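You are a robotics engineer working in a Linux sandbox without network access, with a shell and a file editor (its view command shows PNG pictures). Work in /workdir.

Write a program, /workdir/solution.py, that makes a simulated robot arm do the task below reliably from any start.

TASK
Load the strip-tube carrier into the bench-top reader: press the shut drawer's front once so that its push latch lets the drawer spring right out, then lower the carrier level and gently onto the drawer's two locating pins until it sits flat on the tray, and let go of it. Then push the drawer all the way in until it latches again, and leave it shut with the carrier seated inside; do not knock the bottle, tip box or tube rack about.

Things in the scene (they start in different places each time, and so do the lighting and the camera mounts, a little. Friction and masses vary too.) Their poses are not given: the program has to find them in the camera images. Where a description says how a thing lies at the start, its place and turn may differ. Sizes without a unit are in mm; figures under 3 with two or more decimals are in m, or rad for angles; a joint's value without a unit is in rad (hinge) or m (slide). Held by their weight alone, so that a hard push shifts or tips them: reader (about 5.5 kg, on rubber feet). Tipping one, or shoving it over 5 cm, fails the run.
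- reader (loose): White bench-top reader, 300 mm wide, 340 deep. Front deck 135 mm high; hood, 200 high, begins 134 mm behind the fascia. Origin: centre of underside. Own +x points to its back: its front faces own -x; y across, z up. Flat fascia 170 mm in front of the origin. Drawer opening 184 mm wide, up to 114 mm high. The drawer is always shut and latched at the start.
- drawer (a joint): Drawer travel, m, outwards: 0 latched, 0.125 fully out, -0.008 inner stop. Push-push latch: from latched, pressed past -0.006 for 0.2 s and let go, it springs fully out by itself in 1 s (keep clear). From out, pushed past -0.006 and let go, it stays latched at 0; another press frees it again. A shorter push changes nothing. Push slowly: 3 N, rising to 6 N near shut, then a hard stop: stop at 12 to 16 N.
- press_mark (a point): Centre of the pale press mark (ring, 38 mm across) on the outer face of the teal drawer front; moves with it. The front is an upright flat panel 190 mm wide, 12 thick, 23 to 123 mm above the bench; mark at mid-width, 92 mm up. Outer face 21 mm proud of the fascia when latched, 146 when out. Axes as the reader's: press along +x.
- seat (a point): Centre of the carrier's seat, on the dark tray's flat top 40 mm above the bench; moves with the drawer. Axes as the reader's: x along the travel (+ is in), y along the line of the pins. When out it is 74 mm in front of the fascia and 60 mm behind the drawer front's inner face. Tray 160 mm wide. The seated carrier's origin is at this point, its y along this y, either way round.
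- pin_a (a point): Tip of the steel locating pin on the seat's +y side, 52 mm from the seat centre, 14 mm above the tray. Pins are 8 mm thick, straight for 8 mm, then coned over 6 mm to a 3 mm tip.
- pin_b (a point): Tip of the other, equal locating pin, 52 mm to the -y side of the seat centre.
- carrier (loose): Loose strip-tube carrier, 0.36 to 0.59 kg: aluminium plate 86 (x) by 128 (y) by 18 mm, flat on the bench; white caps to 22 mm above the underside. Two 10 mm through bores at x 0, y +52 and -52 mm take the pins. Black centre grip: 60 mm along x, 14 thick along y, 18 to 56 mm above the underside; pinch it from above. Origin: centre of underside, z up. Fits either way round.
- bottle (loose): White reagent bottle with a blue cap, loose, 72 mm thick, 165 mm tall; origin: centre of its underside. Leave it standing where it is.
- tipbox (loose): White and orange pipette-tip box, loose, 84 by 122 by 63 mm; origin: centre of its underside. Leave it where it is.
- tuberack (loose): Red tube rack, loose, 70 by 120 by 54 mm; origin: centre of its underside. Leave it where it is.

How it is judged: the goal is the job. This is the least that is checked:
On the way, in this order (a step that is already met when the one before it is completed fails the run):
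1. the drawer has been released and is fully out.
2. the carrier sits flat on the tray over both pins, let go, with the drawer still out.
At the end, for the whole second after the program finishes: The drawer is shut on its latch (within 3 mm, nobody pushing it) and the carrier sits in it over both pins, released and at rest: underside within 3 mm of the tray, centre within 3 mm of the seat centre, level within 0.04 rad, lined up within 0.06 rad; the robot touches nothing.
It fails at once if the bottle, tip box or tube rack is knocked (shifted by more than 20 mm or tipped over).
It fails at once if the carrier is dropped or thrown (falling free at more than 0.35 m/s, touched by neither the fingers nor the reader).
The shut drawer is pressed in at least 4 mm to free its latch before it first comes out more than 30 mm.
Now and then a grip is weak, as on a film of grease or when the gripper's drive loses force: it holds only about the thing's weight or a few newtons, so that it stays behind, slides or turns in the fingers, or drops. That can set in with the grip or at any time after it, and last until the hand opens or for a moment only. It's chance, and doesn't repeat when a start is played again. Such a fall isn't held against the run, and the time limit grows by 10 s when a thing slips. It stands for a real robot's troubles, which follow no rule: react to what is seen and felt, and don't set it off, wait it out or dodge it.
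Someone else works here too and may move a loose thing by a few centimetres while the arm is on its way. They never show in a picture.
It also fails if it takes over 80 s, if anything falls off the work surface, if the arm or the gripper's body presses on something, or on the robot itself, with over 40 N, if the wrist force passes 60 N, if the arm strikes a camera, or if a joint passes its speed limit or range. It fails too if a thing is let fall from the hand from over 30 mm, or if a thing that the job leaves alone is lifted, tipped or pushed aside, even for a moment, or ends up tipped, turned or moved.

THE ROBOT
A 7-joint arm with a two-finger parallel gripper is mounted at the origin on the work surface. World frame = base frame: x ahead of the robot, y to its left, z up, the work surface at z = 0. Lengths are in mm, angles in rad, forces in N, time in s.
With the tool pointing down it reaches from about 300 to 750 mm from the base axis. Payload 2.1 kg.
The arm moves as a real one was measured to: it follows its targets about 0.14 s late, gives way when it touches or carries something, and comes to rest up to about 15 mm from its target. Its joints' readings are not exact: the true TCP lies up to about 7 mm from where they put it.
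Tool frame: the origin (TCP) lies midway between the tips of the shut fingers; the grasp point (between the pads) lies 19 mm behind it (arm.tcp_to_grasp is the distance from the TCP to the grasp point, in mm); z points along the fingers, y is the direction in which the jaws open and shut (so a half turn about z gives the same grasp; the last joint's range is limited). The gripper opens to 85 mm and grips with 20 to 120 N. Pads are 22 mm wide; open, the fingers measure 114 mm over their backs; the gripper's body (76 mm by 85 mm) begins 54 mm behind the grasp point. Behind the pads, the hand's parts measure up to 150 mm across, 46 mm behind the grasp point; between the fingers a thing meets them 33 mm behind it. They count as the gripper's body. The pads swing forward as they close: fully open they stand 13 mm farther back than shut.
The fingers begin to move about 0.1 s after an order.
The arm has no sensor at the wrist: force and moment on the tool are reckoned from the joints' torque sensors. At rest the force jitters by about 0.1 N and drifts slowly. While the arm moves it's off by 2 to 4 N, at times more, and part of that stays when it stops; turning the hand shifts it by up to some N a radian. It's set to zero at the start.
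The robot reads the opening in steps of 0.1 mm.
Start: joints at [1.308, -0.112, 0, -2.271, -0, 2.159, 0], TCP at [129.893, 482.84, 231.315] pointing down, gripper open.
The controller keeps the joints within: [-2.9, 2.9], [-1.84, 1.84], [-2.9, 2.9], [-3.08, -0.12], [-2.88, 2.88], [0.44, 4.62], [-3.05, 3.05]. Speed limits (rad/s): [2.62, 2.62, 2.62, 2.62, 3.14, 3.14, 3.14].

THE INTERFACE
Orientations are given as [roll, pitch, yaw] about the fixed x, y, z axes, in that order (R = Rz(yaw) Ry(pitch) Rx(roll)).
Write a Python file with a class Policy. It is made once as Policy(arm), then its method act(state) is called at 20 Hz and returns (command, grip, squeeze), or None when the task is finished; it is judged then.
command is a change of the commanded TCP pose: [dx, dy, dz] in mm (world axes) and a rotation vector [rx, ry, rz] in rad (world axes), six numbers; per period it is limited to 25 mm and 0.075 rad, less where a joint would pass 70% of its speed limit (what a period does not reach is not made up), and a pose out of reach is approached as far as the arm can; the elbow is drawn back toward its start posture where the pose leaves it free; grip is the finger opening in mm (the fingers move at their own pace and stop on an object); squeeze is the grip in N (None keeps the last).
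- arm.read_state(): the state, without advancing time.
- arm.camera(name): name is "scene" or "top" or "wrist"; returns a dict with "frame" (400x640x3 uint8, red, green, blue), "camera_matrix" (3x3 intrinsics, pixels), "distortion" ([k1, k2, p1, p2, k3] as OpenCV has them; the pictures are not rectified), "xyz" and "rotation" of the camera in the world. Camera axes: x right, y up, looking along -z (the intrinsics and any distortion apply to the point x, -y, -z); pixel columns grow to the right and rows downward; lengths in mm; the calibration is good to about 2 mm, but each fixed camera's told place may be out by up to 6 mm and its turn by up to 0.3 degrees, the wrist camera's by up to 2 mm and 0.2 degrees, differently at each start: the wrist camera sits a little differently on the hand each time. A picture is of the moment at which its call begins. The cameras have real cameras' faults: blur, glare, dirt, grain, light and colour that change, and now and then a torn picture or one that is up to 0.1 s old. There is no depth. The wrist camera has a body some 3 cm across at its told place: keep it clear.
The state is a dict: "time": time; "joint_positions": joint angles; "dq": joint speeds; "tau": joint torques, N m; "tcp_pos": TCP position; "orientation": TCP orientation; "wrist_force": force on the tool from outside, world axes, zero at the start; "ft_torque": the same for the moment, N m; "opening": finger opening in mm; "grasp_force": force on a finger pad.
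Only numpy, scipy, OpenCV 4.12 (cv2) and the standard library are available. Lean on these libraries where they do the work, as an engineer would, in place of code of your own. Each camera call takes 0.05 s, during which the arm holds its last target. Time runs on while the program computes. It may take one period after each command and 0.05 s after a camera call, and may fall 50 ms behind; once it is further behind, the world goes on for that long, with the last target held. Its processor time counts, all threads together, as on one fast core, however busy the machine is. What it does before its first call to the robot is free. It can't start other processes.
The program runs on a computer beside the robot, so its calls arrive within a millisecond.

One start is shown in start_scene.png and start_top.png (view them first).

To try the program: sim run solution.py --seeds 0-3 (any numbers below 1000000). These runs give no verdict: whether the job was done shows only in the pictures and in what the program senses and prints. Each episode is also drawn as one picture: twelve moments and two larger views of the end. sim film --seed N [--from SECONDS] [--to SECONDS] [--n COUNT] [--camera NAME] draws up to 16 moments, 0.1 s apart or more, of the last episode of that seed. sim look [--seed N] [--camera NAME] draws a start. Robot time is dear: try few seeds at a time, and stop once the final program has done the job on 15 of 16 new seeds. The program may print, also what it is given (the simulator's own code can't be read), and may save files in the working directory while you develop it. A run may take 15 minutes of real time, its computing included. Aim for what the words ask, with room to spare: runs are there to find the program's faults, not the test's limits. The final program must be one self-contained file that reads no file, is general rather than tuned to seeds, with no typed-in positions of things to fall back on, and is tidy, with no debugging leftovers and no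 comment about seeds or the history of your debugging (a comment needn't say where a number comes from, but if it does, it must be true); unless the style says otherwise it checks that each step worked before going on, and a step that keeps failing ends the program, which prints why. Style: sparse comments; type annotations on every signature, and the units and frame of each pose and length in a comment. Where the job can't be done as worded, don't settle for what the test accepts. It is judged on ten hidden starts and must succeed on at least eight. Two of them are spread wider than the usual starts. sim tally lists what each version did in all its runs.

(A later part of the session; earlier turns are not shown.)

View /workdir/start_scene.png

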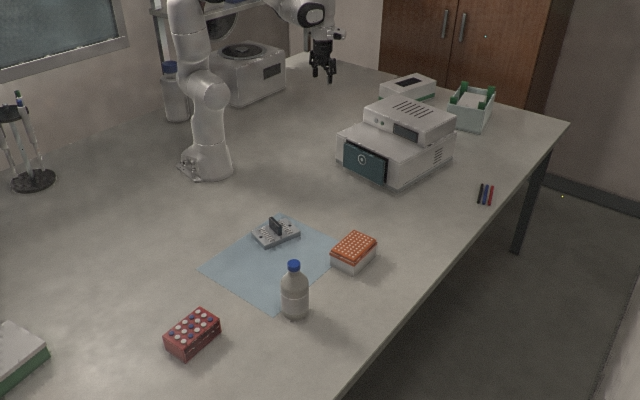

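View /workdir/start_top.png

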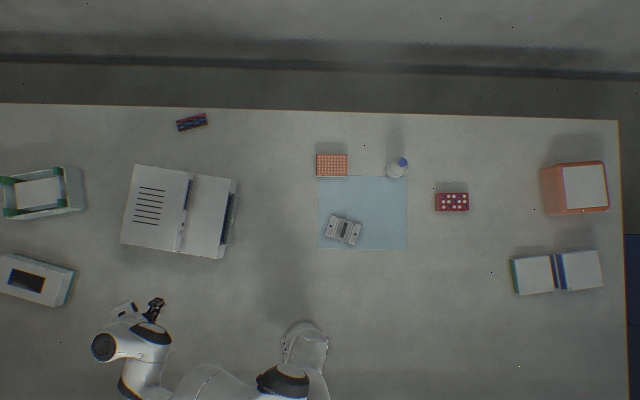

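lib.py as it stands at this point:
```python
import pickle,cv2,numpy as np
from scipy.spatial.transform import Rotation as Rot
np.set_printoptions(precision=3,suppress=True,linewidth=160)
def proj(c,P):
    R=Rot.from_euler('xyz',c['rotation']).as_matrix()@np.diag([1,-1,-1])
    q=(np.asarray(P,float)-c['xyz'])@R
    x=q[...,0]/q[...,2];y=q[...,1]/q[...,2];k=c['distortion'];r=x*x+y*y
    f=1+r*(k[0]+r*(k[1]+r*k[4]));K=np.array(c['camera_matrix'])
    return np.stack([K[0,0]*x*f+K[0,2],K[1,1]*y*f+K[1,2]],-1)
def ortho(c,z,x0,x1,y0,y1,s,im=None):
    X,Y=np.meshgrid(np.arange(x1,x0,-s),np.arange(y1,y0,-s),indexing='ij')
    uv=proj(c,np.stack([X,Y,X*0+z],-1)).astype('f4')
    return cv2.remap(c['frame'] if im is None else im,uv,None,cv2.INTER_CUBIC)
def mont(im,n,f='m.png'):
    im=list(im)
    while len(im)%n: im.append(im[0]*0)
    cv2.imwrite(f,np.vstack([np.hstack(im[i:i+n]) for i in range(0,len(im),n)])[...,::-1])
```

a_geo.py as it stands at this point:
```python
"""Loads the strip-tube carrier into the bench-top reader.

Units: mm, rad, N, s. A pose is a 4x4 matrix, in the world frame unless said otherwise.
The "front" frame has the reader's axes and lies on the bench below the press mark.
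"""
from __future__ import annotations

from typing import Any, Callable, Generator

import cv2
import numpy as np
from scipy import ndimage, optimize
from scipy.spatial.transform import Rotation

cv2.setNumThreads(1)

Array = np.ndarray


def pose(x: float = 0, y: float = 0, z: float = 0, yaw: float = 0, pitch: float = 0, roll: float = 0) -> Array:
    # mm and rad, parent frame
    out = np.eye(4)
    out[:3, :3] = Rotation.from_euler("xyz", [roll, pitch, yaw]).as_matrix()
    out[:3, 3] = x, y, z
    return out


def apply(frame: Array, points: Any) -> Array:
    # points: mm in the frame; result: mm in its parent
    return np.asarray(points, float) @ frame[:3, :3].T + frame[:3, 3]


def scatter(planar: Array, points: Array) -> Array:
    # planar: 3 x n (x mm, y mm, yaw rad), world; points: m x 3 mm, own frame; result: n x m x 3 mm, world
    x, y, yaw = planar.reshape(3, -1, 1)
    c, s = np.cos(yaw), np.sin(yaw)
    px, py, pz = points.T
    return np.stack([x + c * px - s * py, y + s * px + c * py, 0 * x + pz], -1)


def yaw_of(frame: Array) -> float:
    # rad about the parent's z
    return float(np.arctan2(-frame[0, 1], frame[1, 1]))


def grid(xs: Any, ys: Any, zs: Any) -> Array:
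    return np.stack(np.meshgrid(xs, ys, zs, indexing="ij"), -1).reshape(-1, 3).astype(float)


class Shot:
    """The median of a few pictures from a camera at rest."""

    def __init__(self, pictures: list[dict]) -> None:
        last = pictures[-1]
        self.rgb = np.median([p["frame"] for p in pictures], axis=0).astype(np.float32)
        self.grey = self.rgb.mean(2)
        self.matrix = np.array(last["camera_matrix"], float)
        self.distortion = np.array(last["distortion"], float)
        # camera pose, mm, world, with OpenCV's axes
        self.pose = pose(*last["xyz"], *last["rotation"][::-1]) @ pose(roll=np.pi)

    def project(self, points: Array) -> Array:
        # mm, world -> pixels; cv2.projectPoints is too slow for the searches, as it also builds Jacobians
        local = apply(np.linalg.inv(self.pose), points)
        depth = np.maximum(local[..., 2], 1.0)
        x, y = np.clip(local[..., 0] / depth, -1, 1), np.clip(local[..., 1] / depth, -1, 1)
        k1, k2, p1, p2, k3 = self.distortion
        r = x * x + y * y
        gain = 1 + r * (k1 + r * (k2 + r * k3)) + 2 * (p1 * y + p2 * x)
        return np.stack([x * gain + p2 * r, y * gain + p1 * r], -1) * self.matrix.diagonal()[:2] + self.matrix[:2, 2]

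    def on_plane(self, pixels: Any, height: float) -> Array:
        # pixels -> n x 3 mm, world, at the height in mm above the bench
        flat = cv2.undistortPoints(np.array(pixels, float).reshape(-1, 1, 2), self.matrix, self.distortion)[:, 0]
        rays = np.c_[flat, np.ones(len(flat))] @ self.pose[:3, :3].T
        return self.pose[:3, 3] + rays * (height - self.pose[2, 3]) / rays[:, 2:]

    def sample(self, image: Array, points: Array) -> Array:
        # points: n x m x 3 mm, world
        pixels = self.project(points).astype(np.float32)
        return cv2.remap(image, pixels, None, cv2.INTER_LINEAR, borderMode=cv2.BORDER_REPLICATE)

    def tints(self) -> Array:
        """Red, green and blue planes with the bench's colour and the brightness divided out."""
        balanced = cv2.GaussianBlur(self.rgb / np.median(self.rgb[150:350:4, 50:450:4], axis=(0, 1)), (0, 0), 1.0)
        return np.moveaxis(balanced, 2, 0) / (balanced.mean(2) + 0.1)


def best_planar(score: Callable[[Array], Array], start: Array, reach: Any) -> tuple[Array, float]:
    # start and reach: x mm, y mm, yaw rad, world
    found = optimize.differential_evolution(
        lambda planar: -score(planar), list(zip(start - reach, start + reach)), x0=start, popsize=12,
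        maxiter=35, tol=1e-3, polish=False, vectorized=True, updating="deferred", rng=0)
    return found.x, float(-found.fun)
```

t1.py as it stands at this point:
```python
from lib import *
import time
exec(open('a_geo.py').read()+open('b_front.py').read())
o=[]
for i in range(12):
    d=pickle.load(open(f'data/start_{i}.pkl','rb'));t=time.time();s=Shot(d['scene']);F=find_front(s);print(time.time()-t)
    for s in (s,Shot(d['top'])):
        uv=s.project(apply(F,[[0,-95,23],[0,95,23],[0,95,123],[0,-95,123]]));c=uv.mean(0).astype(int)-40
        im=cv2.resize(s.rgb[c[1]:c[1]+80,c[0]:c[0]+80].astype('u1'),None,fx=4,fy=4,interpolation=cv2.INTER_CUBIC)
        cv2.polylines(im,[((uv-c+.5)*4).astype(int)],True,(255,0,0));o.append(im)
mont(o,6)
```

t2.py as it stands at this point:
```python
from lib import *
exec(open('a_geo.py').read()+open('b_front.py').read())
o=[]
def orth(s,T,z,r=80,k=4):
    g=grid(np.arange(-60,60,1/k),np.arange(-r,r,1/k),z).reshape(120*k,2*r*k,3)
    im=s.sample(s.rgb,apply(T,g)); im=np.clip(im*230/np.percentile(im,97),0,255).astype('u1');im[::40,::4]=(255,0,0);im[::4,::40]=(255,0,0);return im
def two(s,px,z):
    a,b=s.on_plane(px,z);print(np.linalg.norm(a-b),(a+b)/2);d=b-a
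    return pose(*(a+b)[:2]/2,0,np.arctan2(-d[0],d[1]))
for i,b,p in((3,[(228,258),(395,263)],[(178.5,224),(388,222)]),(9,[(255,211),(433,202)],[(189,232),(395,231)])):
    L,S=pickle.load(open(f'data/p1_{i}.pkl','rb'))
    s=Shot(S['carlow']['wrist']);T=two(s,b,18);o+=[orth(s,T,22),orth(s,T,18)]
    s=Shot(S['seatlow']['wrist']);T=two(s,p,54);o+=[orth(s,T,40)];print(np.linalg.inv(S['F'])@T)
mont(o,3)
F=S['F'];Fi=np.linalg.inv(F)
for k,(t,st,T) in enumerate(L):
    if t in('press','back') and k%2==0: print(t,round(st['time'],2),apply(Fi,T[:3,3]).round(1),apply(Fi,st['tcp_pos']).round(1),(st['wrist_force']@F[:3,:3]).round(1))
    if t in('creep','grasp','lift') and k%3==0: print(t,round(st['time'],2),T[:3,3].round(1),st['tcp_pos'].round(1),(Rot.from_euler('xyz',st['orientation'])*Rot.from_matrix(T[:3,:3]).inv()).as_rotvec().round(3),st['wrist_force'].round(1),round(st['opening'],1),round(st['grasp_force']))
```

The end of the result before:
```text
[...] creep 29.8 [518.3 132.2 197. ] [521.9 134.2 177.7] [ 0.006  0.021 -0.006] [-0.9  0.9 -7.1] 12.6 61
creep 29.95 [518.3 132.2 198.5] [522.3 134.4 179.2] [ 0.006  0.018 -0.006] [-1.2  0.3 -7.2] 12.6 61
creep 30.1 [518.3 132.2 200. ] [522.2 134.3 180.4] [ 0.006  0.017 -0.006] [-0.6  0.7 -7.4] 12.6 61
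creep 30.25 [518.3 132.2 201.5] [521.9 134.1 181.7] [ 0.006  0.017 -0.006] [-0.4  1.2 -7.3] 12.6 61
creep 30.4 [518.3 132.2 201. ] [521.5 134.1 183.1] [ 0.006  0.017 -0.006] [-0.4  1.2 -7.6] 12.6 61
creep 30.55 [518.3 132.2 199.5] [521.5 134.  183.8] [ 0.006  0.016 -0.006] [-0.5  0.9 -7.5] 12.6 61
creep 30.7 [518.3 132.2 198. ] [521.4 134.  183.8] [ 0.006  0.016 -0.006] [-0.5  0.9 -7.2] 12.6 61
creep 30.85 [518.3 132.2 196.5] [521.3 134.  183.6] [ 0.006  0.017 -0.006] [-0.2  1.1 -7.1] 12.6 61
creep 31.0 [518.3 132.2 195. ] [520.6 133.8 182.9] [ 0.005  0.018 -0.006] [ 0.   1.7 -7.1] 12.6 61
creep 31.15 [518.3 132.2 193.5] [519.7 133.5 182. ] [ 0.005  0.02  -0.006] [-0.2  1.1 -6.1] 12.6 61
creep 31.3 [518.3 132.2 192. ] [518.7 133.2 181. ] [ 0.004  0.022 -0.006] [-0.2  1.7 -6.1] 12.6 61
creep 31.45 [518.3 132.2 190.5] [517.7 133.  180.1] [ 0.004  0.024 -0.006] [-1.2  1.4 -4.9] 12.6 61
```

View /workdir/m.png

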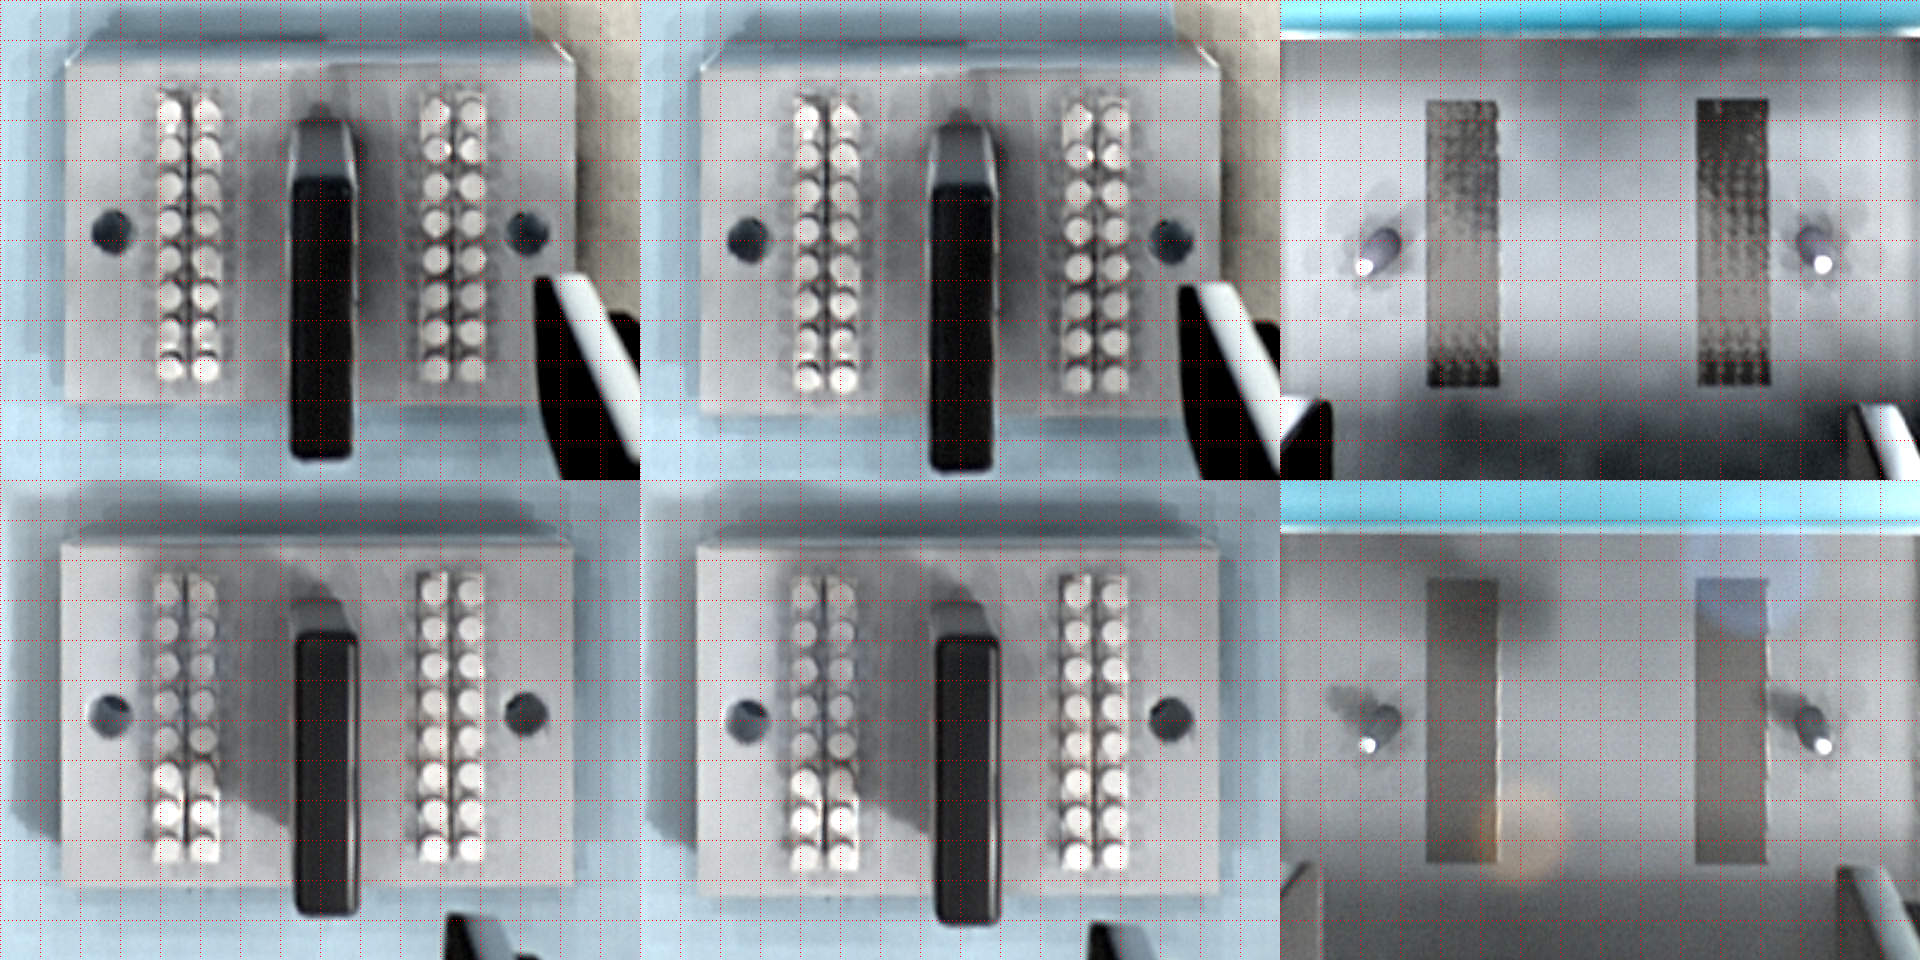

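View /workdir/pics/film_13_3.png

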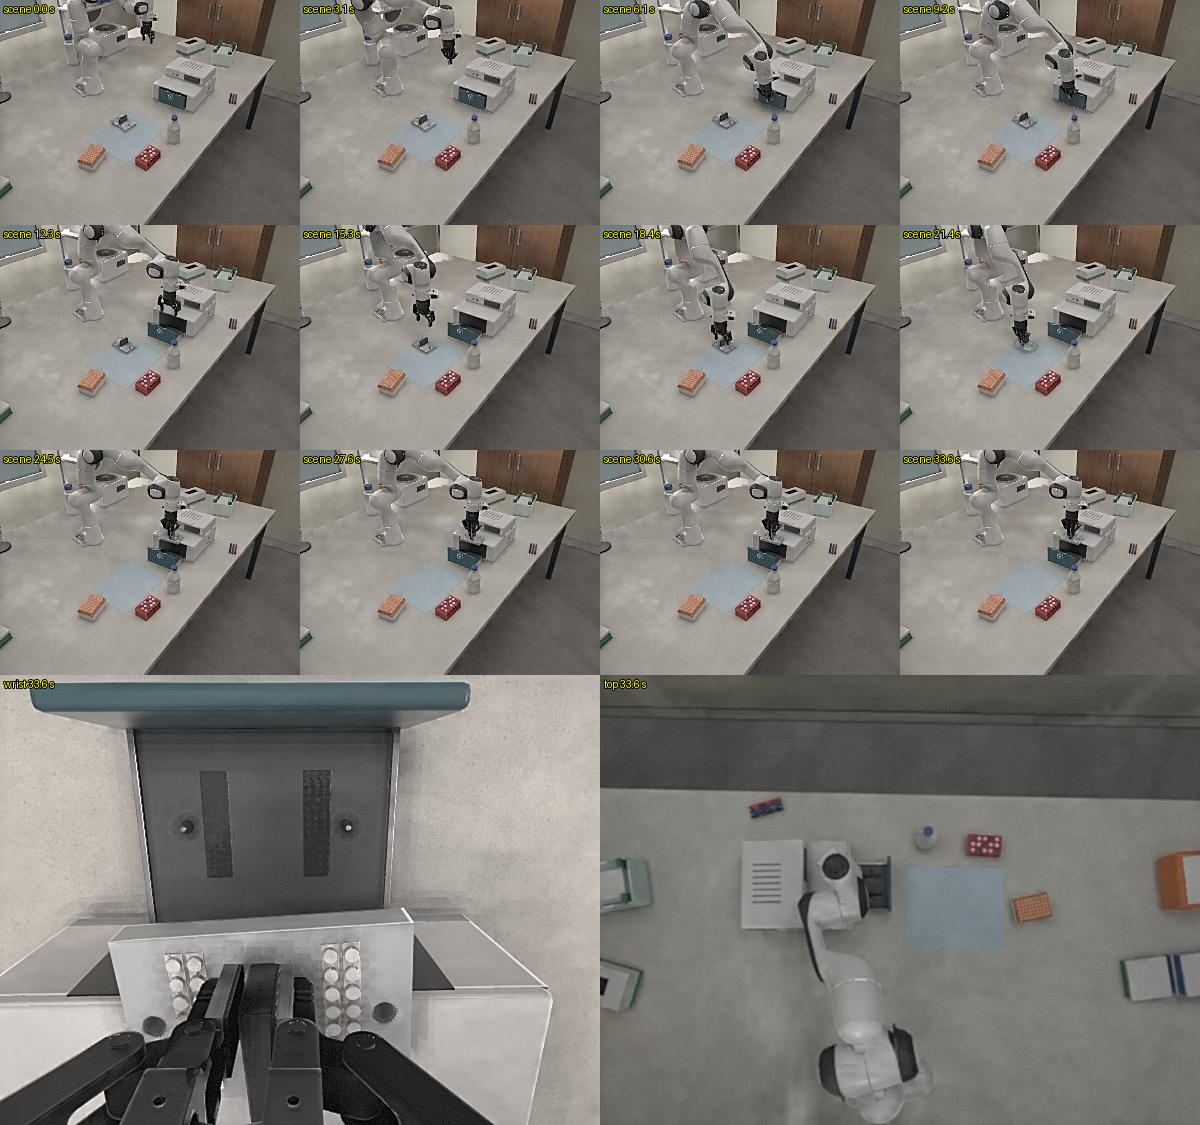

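```bash
cd /workdir; cp a_geo.py a_old.py; cat > a_geo.py <<'E'
"""Loads the strip-tube carrier into the bench-top reader.

Units are mm, rad, N and s. A pose is a 4x4 matrix.
The "front" frame has the reader's axes and lies on the bench, below the press mark.
"""
from __future__ import annotations

from collections import deque
from itertools import product
from typing import Any, Callable, Generator, Iterable

import cv2
import numpy as np
from scipy import ndimage, optimize
from scipy.spatial.distance import cdist
from scipy.spatial.transform import Rotation

cv2.setNumThreads(1)

Array = np.ndarray
Steps = Generator[None, None, Any]


# Geometry

def pose(x: float = 0, y: float = 0, z: float = 0, yaw: float = 0, pitch: float = 0, roll: float = 0) -> Array:
    # mm and rad, parent frame
    out = np.eye(4)
    out[:3, :3] = Rotation.from_euler("xyz", [roll, pitch, yaw]).as_matrix()
    out[:3, 3] = x, y, z
    return out


def apply(frame: Array, points: Any) -> Array:
    # mm in the frame -> mm in its parent
    return np.asarray(points, float) @ frame[:3, :3].T + frame[:3, 3]


def relative(frame: Array, other: Array) -> Array:
    # two poses (mm) in one parent frame -> the second in the frame of the first
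    return np.linalg.solve(frame, other)


def difference(goal: Array, start: Array) -> Array:
    # shift (mm) and rotation vector (rad) between two poses, in their parent's axes
    turn = Rotation.from_matrix(goal[:3, :3] @ start[:3, :3].T)
    return np.r_[goal[:3, 3] - start[:3, 3], turn.as_rotvec()]


def displaced(start: Array, change: Array) -> Array:
    # change: shift (mm) and rotation vector (rad), in the axes of the pose's parent
    out = start.copy()
    out[:3, 3] += change[:3]
    out[:3, :3] = Rotation.from_rotvec(change[3:]).as_matrix() @ start[:3, :3]
    return out


def yaw_of(frame: Array) -> float:
    # rad about the parent's z
    return float(np.arctan2(frame[1, 0], frame[0, 0]))


def tilt_of(frame: Array) -> float:
    # rad between the frame's z and its parent's
    return float(np.arccos(np.clip(frame[2, 2], -1, 1)))


def levelled(frame: Array, height: float) -> Array:
    # pose and height: mm, world
    return pose(frame[0, 3], frame[1, 3], height, yaw_of(frame))


def grid(xs: Any, ys: Any, zs: Any) -> Array:
    # n x 3 points, mm, in the caller's frame
    return np.stack(np.meshgrid(xs, ys, zs, indexing="ij"), -1).reshape(-1, 3).astype(float)


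# Vision

class Shot:
    """The undistorted median of a few pictures from one camera."""

    def __init__(self, pictures: list[dict]) -> None:
        middle = pictures[len(pictures) // 2]
        self.matrix = np.array(middle["camera_matrix"], float)
        median = np.sort([p["frame"] for p in pictures], axis=0)[len(pictures) // 2]
        maps = cv2.initUndistortRectifyMap(self.matrix, np.array(middle["distortion"], float), None, self.matrix,
                                           median.shape[1::-1], cv2.CV_32FC1)
        self.rgb = cv2.remap(median, *maps, cv2.INTER_LINEAR, borderMode=cv2.BORDER_REPLICATE).astype(np.float32)
        self.light = np.log(cv2.cvtColor(self.rgb, cv2.COLOR_RGB2GRAY) + 10)
        self.pose = pose(*middle["xyz"], *middle["rotation"][::-1]) @ pose(roll=np.pi)  # mm, world; OpenCV's axes
        self.projection = self.matrix @ np.linalg.inv(self.pose)[:3]

    def project(self, points: Array) -> Array:
        # mm, world -> pixels
        scaled = apply(self.projection, points)
        return scaled[..., :2] / np.maximum(scaled[..., 2:], 1)

    def on_plane(self, pixels: Array, height: float) -> Array:
        # n x 2 pixels -> n x 3 mm, world, at the height in mm above the bench
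        rays = np.c_[pixels, np.ones(len(pixels))] @ np.linalg.inv(self.projection[:, :3]).T
        return self.pose[:3, 3] + rays * (height - self.pose[2, 3]) / rays[:, 2:]

    def rectify(self, image: Array, plane: Array, half: tuple[int, int], step: float) -> Array:
        # plane: pose, mm, world; half: cells to each side along its x (columns) and y (rows); step: mm per cell
        cells = np.array([[step, 0, -half[0] * step], [0, step, -half[1] * step], [0, 0, 0], [0, 0, 1]])
        return cv2.warpPerspective(image, self.projection @ plane @ cells, (2 * half[0] + 1, 2 * half[1] + 1),
                                   flags=cv2.INTER_LINEAR | cv2.WARP_INVERSE_MAP, borderMode=cv2.BORDER_REPLICATE)

    def tints(self) -> Array:
        """Red, green and blue planes, with the light's colour and brightness divided out."""
        pixels = self.rgb[::8, ::8].reshape(-1, 3)
        white = np.median(pixels[pixels[:, 0] >= np.median(pixels[:, 0])], axis=0)
        balanced = cv2.GaussianBlur(self.rgb / np.maximum(white, 1), (0, 0), 1.0)
        return np.moveaxis(balanced, 2, 0) / (balanced.mean(2) + 0.1)


class Pattern:
    """Light and dark markings on a flat part of a thing."""

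    def __init__(self, paint: Callable[[Array, Array], Array], centre: Any, half: tuple[float, float],
                 step: float, grain: float, weight: float = 1.0) -> None:
        # centre: mm, the thing's frame; half (size), step (cell size) and grain (blur): mm
        self.centre, self.step, self.grain, self.weight = np.array(centre, float), step, grain, weight
        self.plane = pose(*centre)
        self.half = round(half[0] / step), round(half[1] / step)
        x, y = np.meshgrid(*(np.arange(-n, n + 1) * step for n in self.half))
        self.template = self.contrast(paint(x + centre[0], y + centre[1]).astype(np.float32))

    def contrast(self, image: Array) -> Array:
        sigma = self.grain / self.step
        wide = 2 * round(5 * sigma) + 1
        return np.tanh((cv2.GaussianBlur(image, (0, 0), sigma) - cv2.blur(image, (wide, wide))) / 0.12)

    def scores(self, shot: Shot, frame: Array, reach: float) -> Array:
        # frame: the thing's pose, mm, world; reach: largest shift along its x and y, mm
        n = round(reach / self.step)
        view = shot.rectify(shot.light, frame @ self.plane, (self.half[0] + n, self.half[1] + n), self.step)
        return cv2.matchTemplate(self.contrast(view), self.template, cv2.TM_CCOEFF_NORMED)

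    def match(self, shot: Shot, frame: Array, reach: float) -> tuple[float, Array]:
        """The best correlation and the pose (mm, world) shifted to it by at most reach (mm)."""
        scores = self.scores(shot, frame, reach)
        _, quality, _, cell = cv2.minMaxLoc(scores)
        shifted = frame.copy()
        shifted[:3, 3] += frame[:3, :2] @ (np.array(cell) - len(scores) // 2) * self.step
        return quality, shifted

    def search(self, shot: Shot, frames: Iterable[Array], reach: float) -> list[tuple[float, Array]]:
        # frames: poses to try, mm, world; reach: mm; best match first
        return sorted((self.match(shot, frame, reach) for frame in frames), key=lambda found: -found[0])


def paint_plate(x: Array, y: Array) -> Array:
    # mm, carrier frame -> log brightness
    caps = (np.hypot(x % 9 - 4.5, abs(abs(y) - 32.5) - 4.5) < 3.3) & (abs(x) < 36)
    return 0.3 * caps - 0.8 * (np.hypot(x, abs(y) - 52) < 5)


def paint_carrier(x: Array, y: Array) -> Array:
    # mm, carrier frame -> log brightness
    rim = abs(np.maximum(abs(x) - 45, abs(y) - 66)) < 2
    return paint_plate(x, y) - 0.8 * ((abs(x) < 30) & (abs(y) < 8)) - 0.15 * rim


def paint_tray(x: Array, y: Array) -> Array:
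    # mm, seat frame -> log brightness of the tray's two dark strips
    return -0.3 * ((abs(x) < 35) & (abs(abs(y) - 33) < 9))


def paint_pins(x: Array, y: Array) -> Array:
    # mm, seat frame -> log brightness
    return 0.8 * (np.hypot(x, abs(y) - 52) < 1.6)


CARRIER = Pattern(paint_carrier, (0, 0, 22), (51, 72), 3.0, 2.5)
PLATE = Pattern(paint_plate, (0, 0, 21), (38, 60), 1.25, 1.1)
PLATE_MARKS = ([Pattern(paint_plate, c, (8, 8), 0.25, 1.0, 3.0) for c in grid(0, [-52, 52], 18)]
               + [Pattern(paint_plate, c, (5, 5), 0.25, 0.8)
                  for c in grid(np.arange(-31.5, 32, 9), [-37, -28, 28, 37], 22)])
TRAY = Pattern(paint_tray, (0, 0, 0), (42, 47), 1.0, 1.2)
TRAY_END = Pattern(paint_tray, (-36, 0, 0), (11, 50), 0.5, 1.2)
TRAY_MARKS = ([Pattern(paint_pins, c, (3.5, 3.5), 0.25, 0.6, 3.0) for c in grid(0, [-52, 52], 14)]
              + [Pattern(paint_tray, c, (7, 14), 0.25, 0.8) for c in grid([-35, 35], [-33, 33], 0)])


def fit_marks(shot: Shot, marks: list[Pattern], guess: Array, tilt_spread: float) -> tuple[float, Array]:
    """The weight of the marks that agree and the pose they give (mm, world); tilt_spread is in rad."""
    centres = np.array([mark.centre for mark in marks])
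    spread = np.array([30, 30, 30, tilt_spread, tilt_spread, 0.3])
    change = np.zeros(6)

    def misses(trial: Array) -> Array:
        return shot.project(apply(displaced(guess, trial), centres)) - pixels

    for reach in (3.5, 2.5):
        found = [mark.match(shot, displaced(guess, change), reach) for mark in marks]
        pixels = shot.project(np.array([apply(frame, c) for (_, frame), c in zip(found, centres)]))
        weights = np.array([mark.weight * (quality > 0.55) for (quality, _), mark in zip(found, marks)])
        change = optimize.least_squares(
            lambda trial: np.r_[(misses(trial) * np.sqrt(weights)[:, None]).ravel(), 0.5 * trial / spread],
            change, x_scale=spread, loss="soft_l1", f_scale=0.7, max_nfev=12).x
    fit_marks.dbg=(pixels,weights,misses(change),[f[0] for f in found]) #DBG
    return float(weights @ (np.linalg.norm(misses(change), axis=1) < 1.6)), displaced(guess, change)


def find_plate(shot: Shot, guess: Array, reach: float, turn: float, rises: Iterable[float] = (0,),
               tilts: Iterable[tuple[float, float]] = ((0, 0),), support: float = 20) -> Array | None:
    """The carrier's pose (mm, world) in a wrist picture.

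    About the guess (mm, world), in its frame, it tries shifts up to reach (mm), yaws up to
    turn (rad), the rises (mm) and the tilts (pitch and roll, rad).
    """
    yaws = np.linspace(-turn, turn, 2 * round(turn / 0.075) + 1)
    frames = (guess @ pose(0, 0, z, yaw, *tilt) for z, yaw, tilt in product(rises, yaws, tilts))
    for quality, frame in PLATE.search(shot, frames, reach)[:3]:
        if quality > 0.2:
            agreeing, fitted = fit_marks(shot, PLATE_MARKS, frame, 0.15)
            print('  plate',round(quality,2),agreeing,fitted[:3,3].round(1),Rotation.from_matrix(fitted[:3,:3]).as_euler('xyz').round(3),fit_marks.dbg[2][:2].ravel().round(1)) #DBG
            if agreeing >= support:
                return fitted
    return None


def find_seat(shot: Shot, guess: Array) -> Array | None:
    """The seat's pose (mm, world) near the guess (mm, world), from the pin tips and the tray's strips."""
    quality, frame = TRAY.search(shot, (guess @ pose(yaw=yaw) for yaw in np.linspace(-0.12, 0.12, 7)), 35)[0]
    agreeing, fitted = fit_marks(shot, TRAY_MARKS, frame, 0.004)
    print('  seat',round(quality,2),agreeing,fitted[:3,3].round(1),round(yaw_of(fitted),3),np.round(fit_marks.dbg[3],2),fit_marks.dbg[2].ravel().round(1)) #DBG
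    return levelled(fitted, fitted[2, 3]) if quality > 0.25 and agreeing >= 6 else None


E
cat > b_front.py <<'E'
def carrier_candidates(top: Shot, scene: Shot) -> list[Array]:
    """Likely poses (mm, world) of the carrier within the arm's reach, best first."""
    n = round(800 / CARRIER.step)
    view = CARRIER.contrast(top.rectify(top.light, CARRIER.plane, (n, n), CARRIER.step))
    template = np.pad(CARRIER.template, [(30 - half,) * 2 for half in CARRIER.half[::-1]])
    template /= np.linalg.norm(template)
    yaws = np.arange(0, np.pi, np.pi / 18)
    scores = np.array([cv2.filter2D(view, -1, ndimage.rotate(template, -np.degrees(yaw), reshape=False, order=1))
                       for yaw in yaws])
    energy = np.sqrt(cv2.blur(view ** 2, (41, 41)) + 0.02) * 41
    side = scene.rectify(scene.light, pose(z=40), (n, n), CARRIER.step)
    dark_grip = ndimage.maximum_filter(cv2.blur(side, (25, 25)) - cv2.blur(side, (5, 5)), 13)
    x, y = np.meshgrid(*[np.arange(-n, n + 1) * CARRIER.step] * 2)
    merit = (scores.max(0) / energy + 0.2 * np.tanh(dark_grip / 0.4)) * (x > 0) * (abs(np.hypot(x, y) - 525) < 275)
    peaks = np.argwhere((merit == ndimage.maximum_filter(merit, 35)) & (merit > 0.35))
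    best = sorted(map(tuple, peaks), key=lambda cell: -merit[cell])[:3]
    print('  cands',[(int(x[c]),int(y[c]),round(float(yaws[scores[:,c[0],c[1]].argmax()]),2),round(float(merit[c]),2)) for c in best]) #DBG
    return [pose(x[row, col], y[row, col], 0, yaws[scores[:, row, col].argmax()]) for row, col in best]


def find_bottle(top: Shot, scene: Shot) -> Array | None:
    """Where both cameras see the blue cap: x and y, mm, world."""
    n, step = 200, 5.0
    views = []
    for shot in (top, scene):
        red, green, blue = shot.tints()
        view = shot.rectify(blue - np.maximum(red, green), pose(z=157), (n, n), step)
        views.append(cv2.GaussianBlur(view, (0, 0), 2.0)[:, n:])
    _, blueness, _, cell = cv2.minMaxLoc(np.minimum(*views))
    print('  bottle',round(blueness,2),(np.array(cell) - [0, n]) * step) #DBG
    return (np.array(cell) - [0, n]) * step if blueness > 0.15 else None


def find_boxes(top: Shot) -> Array:
    """Points (n x 2, mm, world) on everything red or orange: the tube rack and the tip box."""
    red, green, _ = top.tints()
    pixels = np.argwhere((red - green)[::2, ::2] > 0.2)[:, ::-1] * 2
    return top.on_plane(pixels, 55)[:, :2]


def panel_outline(margin: float) -> Array:
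    # mm, front frame: the outline of the drawer front as seen from ahead and above, grown by the margin (mm)
    across, up = np.linspace(-85, 85, 18), np.linspace(32, 114, 9)
    return np.r_[grid(0, [-95 - margin, 95 + margin], up), grid(0, across, 23 - margin), grid(10, across, 123 + margin)]


def mark_circle(radius: float) -> Array:
    # radius and result: mm, front frame
    turn = np.linspace(0, 2 * np.pi, 16, endpoint=False)
    return np.c_[0 * turn, radius * np.cos(turn), 92 + radius * np.sin(turn)]


def fit_front(shot: Shot, teal: Array, guess: Array, reach: float, turn: float) -> tuple[float, Array]:
    """Quality and pose (mm, world) of the drawer front, within reach (mm) and turn (rad) of the guess (mm, world)."""
    maps = np.dstack([teal, cv2.GaussianBlur(shot.light, (0, 0), 0.6)])

    def cost(trials: Array, margin: float) -> Array:
        # trials: rows of x, y (mm) and yaw (rad), world; margin: mm to each side of an edge
        x, y, yaw = trials.reshape(3, -1, 1)
        px, py, pz = np.r_[panel_outline(-margin), mark_circle(17.5), panel_outline(margin), mark_circle(25)].T
        c, s = np.cos(yaw), np.sin(yaw)
        pixels = shot.project(np.stack([x + c * px - s * py, y + s * px + c * py, 0 * x + pz], -1))
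        values = cv2.remap(maps, pixels.astype(np.float32), None, cv2.INTER_LINEAR, borderMode=cv2.BORDER_REPLICATE)
        step = np.tanh(np.subtract(*np.split(values, 2, axis=1)) / [0.12, 0.4])
        return 0.5 * step[:, :-16, 1].mean(1) - step[:, :-16, 0].mean(1) - 0.5 * step[:, -16:, 1].mean(1)

    best = np.r_[guess[:2, 3], yaw_of(guess)]
    for margin, span in ((10, [reach, reach, turn]), (4, [12, 12, 0.15])):
        found = optimize.differential_evolution(cost, list(zip(best - span, best + span)), (margin,), popsize=20,
                                                maxiter=20, polish=False, vectorized=True, updating="deferred", rng=0)
        best = found.x
    print('  front',best.round(2),round(-found.fun,2)) #DBG
    return -found.fun, pose(best[0], best[1], 0, best[2])


def find_front(shot: Shot, guess: Array | None = None) -> Array | None:
    """The drawer front's pose (mm, world): near the guess (mm, world), or anywhere within the arm's reach."""
    red, green, blue = shot.tints()
    teal = np.minimum(green, blue) - red
    if guess is not None:
        quality, front = fit_front(shot, teal, guess, 45, 0.25)
        return front if quality > 0.8 else None
    mask = ndimage.binary_opening((teal > 0.05) & (shot.light < cv2.blur(shot.light, (91, 91)) - 0.1))
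    _, _, stats, centres = cv2.connectedComponentsWithStats(mask.astype(np.uint8))
    fits = []
    for x, y, _ in shot.on_plane(centres[1:][stats[1:, cv2.CC_STAT_AREA] > 200], 73):
        if 250 < np.hypot(x, y) < 900:
            away = np.arctan2(y - shot.pose[1, 3], x - shot.pose[0, 3])
            fits.append(fit_front(shot, teal, pose(x, y, 0, away), 45, 1.3))
    quality, front = max(fits, key=lambda fit: fit[0], default=(0, None))
    return front if quality > 0.3 else None


E
cat > t1.py <<'E'
from lib import *
import time
exec(open('a_geo.py').read()+open('b_front.py').read())
for i in range(12):
    d=pickle.load(open(f'data/start_{i}.pkl','rb'));t=time.time();s=Shot(d['scene']);tp=Shot(d['top']);t1=time.time();F=find_front(s);carrier_candidates(tp,s);find_bottle(tp,s);print(i,t1-t,time.time()-t)
o=[]
def draw(s):
    im=s.rgb.astype('u1');p,w,m,q=fit_marks.dbg
    for a,b,c in zip(p,w,m): cv2.circle(im,tuple(((a+c)*16).astype(int)),20,(0,255,0) if b and np.hypot(*c)<1.6 else (255,0,0),-1,cv2.LINE_AA,4)
    o.append(im)
for i,C in((3,pose(434,-170,0,1.53)),(9,pose(577,-147,0,1.6))):
    L,S=pickle.load(open(f'data/p1_{i}.pkl','rb'));F=S['F']
    find_front(Shot(S['front']['wrist']),F);G=find_front(Shot(S['open']['wrist']),F@pose(-125));print((G@pose(72))[:3,3]);find_front(Shot(S['open']['wrist']),F);find_front(Shot(S['seat']['wrist']),F)
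    for k in('seat','seatlow','hover'):
        s=Shot(S[k]['wrist']);t=time.time();T=find_seat(s,F@pose(-53,0,40));print(k,time.time()-t)
        if k=='seatlow':T0=T;draw(s)
        if k!='seat':q,U=TRAY_END.match(s,T0,10);print(q,relative(T0,U)[:3,3])
    for k in('car','carlow','pregrasp','grasp','lift','hover'):
        s=Shot(S[k]['wrist']);st=S[k]['st'];H=pose(*st['tcp_pos'],*st['orientation'][::-1])@pose(roll=np.pi)
        t=time.time();T=find_plate(s,H@pose(z=-36) if k in('lift','hover') else C,50,.3,support=10);print(k,time.time()-t,difference(relative(H,T),np.eye(4)))
        if k!='lift':draw(s)
mont(o,3)
E
python3 t1.py
```

View /workdir/m.png

```text
  front [467.05 120.25   1.27] 0.46
  cands [(504, -42, 1.92, 0.66), (522, 444, 1.4, 0.55), (369, 255, 1.4, 0.51)]
  bottle 0.3 [ 580. -500.]
0 0.04303169250488281 0.3763718605041504
  front [600.49 120.79   1.82] 0.54
  front [ 609.05 -416.53    1.58] 0.28
  cands [(471, -273, 2.44, 0.68), (561, 465, 1.75, 0.5), (702, -300, 1.57, 0.49)]
  bottle 0.17 [ 765. -130.]
1 0.038280487060546875 0.4077949523925781
  front [465.95 198.82   1.37] 0.72
  front [ 598.97 -216.59    1.85] 0.29
  cands [(504, -141, 1.75, 0.83), (522, 492, 1.4, 0.57), (558, 363, 2.97, 0.49)]
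  bottle 0.32 [ 755. -300.]
2 0.038842201232910156 0.40761637687683105
  front [579.23 139.57   1.64] 0.85
  front [ 529.94 -265.1     1.37] 0.29
  cands [(435, -171, 1.57, 0.83), (582, 459, 1.57, 0.59), (411, 261, 1.57, 0.57)]
  bottle 0.31 [ 755. -115.]
3 0.054021358489990234 0.4501471519470215
  front [474.7  218.03   1.36] 0.56
  front [ 577.86 -216.67    3.25] 0.3
  cands [(498, -129, 0.35, 0.78), (519, 561, 1.4, 0.56), (537, 225, 2.97, 0.54)]
  bottle 0.31 [ 750. -290.]
4 0.0317234992980957 0.35450220108032227
  front [478.71 272.16   1.5 ] 0.76
  cands [(435, -252, 2.27, 0.84), (477, 639, 1.4, 0.55), (456, -585, 1.4, 0.51)]
  bottle 0.37 [735. -80.]
5 0.039560794830322266 0.3271205425262451
  front [454.77 168.57   1.51] 1.0
  front [ 619.87 -373.93    2.24] 0.25
  cands [(558, -300, 0.35, 0.75), (534, 183, 0.0, 0.6), (498, 489, 1.57, 0.59)]
  bottle 0.34 [ 815. -415.]
6 0.04056406021118164 0.3754143714904785
  front [545.09 244.62   1.48] 0.61
  front [ 569.3  -164.2     1.18] 0.23
  cands [(456, -69, 2.97, 0.86), (576, 549, 1.4, 0.53), (402, 393, 1.4, 0.53)]
  bottle 0.38 [650.  25.]
7 0.039203643798828125 0.38800764083862305
  front [570.7  257.01   1.74] 0.93
  front [ 617.23 -407.37    2.12] 0.29
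  cands [(507, -264, 2.09, 0.8), (381, 378, 1.75, 0.53), (480, 615, 1.75, 0.52)]
  bottle 0.34 [ 745. -145.]
8 0.03681802749633789 0.40573835372924805
  front [510.86 162.01   1.74] 0.91
  front [ 482.81 -242.39    3.13] 0.13
  cands [(576, -147, 1.57, 0.76), (492, 492, 1.75, 0.56), (684, -51, 1.57, 0.53)]
  bottle 0.21 [ 470. -550.]
9 0.0442354679107666 0.42601442337036133
  front [531.21 225.29   1.46] 0.73
  front [ 594.14 -409.61    1.58] 0.24
  cands [(447, -324, 2.44, 0.68), (564, 543, 1.4, 0.57), (384, 381, 1.4, 0.54)]
  bottle 0.35 [ 710. -110.]
10 0.04879450798034668 0.4242868423461914
  front [394.97 161.53   1.34] 0.75
  front [ 479.68 -250.19    3.13] 0.2
  front [ 617.82 -320.98    1.44] 0.33
  cands [(537, -231, 1.22, 0.62), (459, 456, 1.4, 0.55), (696, -72, 0.35, 0.5)]
  bottle 0.3 [ 580. -515.]
11 0.0334780216217041 0.43464207649230957
  front [575.02 147.15   1.63] 0.86
  front [581.55  17.03   1.62] 1.42
[577.977  88.944   0.   ]
  front [596.85 109.54   1.59] 0.58
  front [580.29 154.25   1.56] 0.51
  seat 0.83 10.0 [578.4  85.1  45.2] 1.624 [0.93 0.91 0.95 0.92 0.95 0.88] [-0.4  0.2 -0.2  0.2  0.3 -0.3  0.5  0.1  0.7 -0.5  0.5 -0.8]
seat 0.05010414123535156
  seat 0.75 10.0 [578.5  85.3  44.4] 1.624 [0.92 0.93 0.94 0.94 0.91 0.91] [-0.3  0.3  0.   0.   0.7 -0.1  0.1  0.   0.4 -0.5 -0.5 -0.4]
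seatlow 0.04436159133911133
0.8247925043106079 [ 0.  -0.5  0. ]
  seat 0.86 10.0 [578.9  85.1  45.7] 1.625 [0.86 0.83 0.96 0.83 0.93 0.95] [-0.3  0.1 -0.4  0.   0.4  0.1  0.8 -0.3  0.4 -0.3  0.4  0. ]
hover 0.04190468788146973
0.9337052702903748 [-0.5 -1.   0. ]
  plate 0.5 37.0 [ 423.6 -141.6    6. ] [-0.006  0.029  1.482] [-0.   0.3  0.2  0.3]
car 0.0668330192565918 [  23.407   14.832 -169.437   -0.021    0.038   -0.037]
  plate 0.46 38.0 [ 423.8 -141.     4.6] [-0.012  0.018  1.481] [-0.   0.8  0.3 -0.1]
carlow 0.04673004150390625 [ 28.008   7.02  -89.784  -0.026   0.007  -0.045]
  plate 0.33 30.0 [ 423.7 -141.     4.3] [0.    0.013 1.487] [ 0.1  0.6  5.8 -4.4]
pregrasp 0.05148005485534668 [ 27.9    10.519 -34.169  -0.01    0.004  -0.04 ]
Traceback (most recent call last):
  File "/workdir/t1.py", line 20, in <module>
    t=time.time();T=find_plate(s,H@pose(z=-36) if k in('lift','hover') else C,50,.3,support=10);print(k,time.time()-t,difference(relative(H,T),np.eye(4)))
                                                                                                                                 ~~~~~~~~^^^^^
  File "<string>", line 41, in relative
numpy._core._exceptions._UFuncInputCastingError: Cannot cast ufunc 'solve' input 1 from dtype('O') to dtype('float64') with casting rule 'same_kind'
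```

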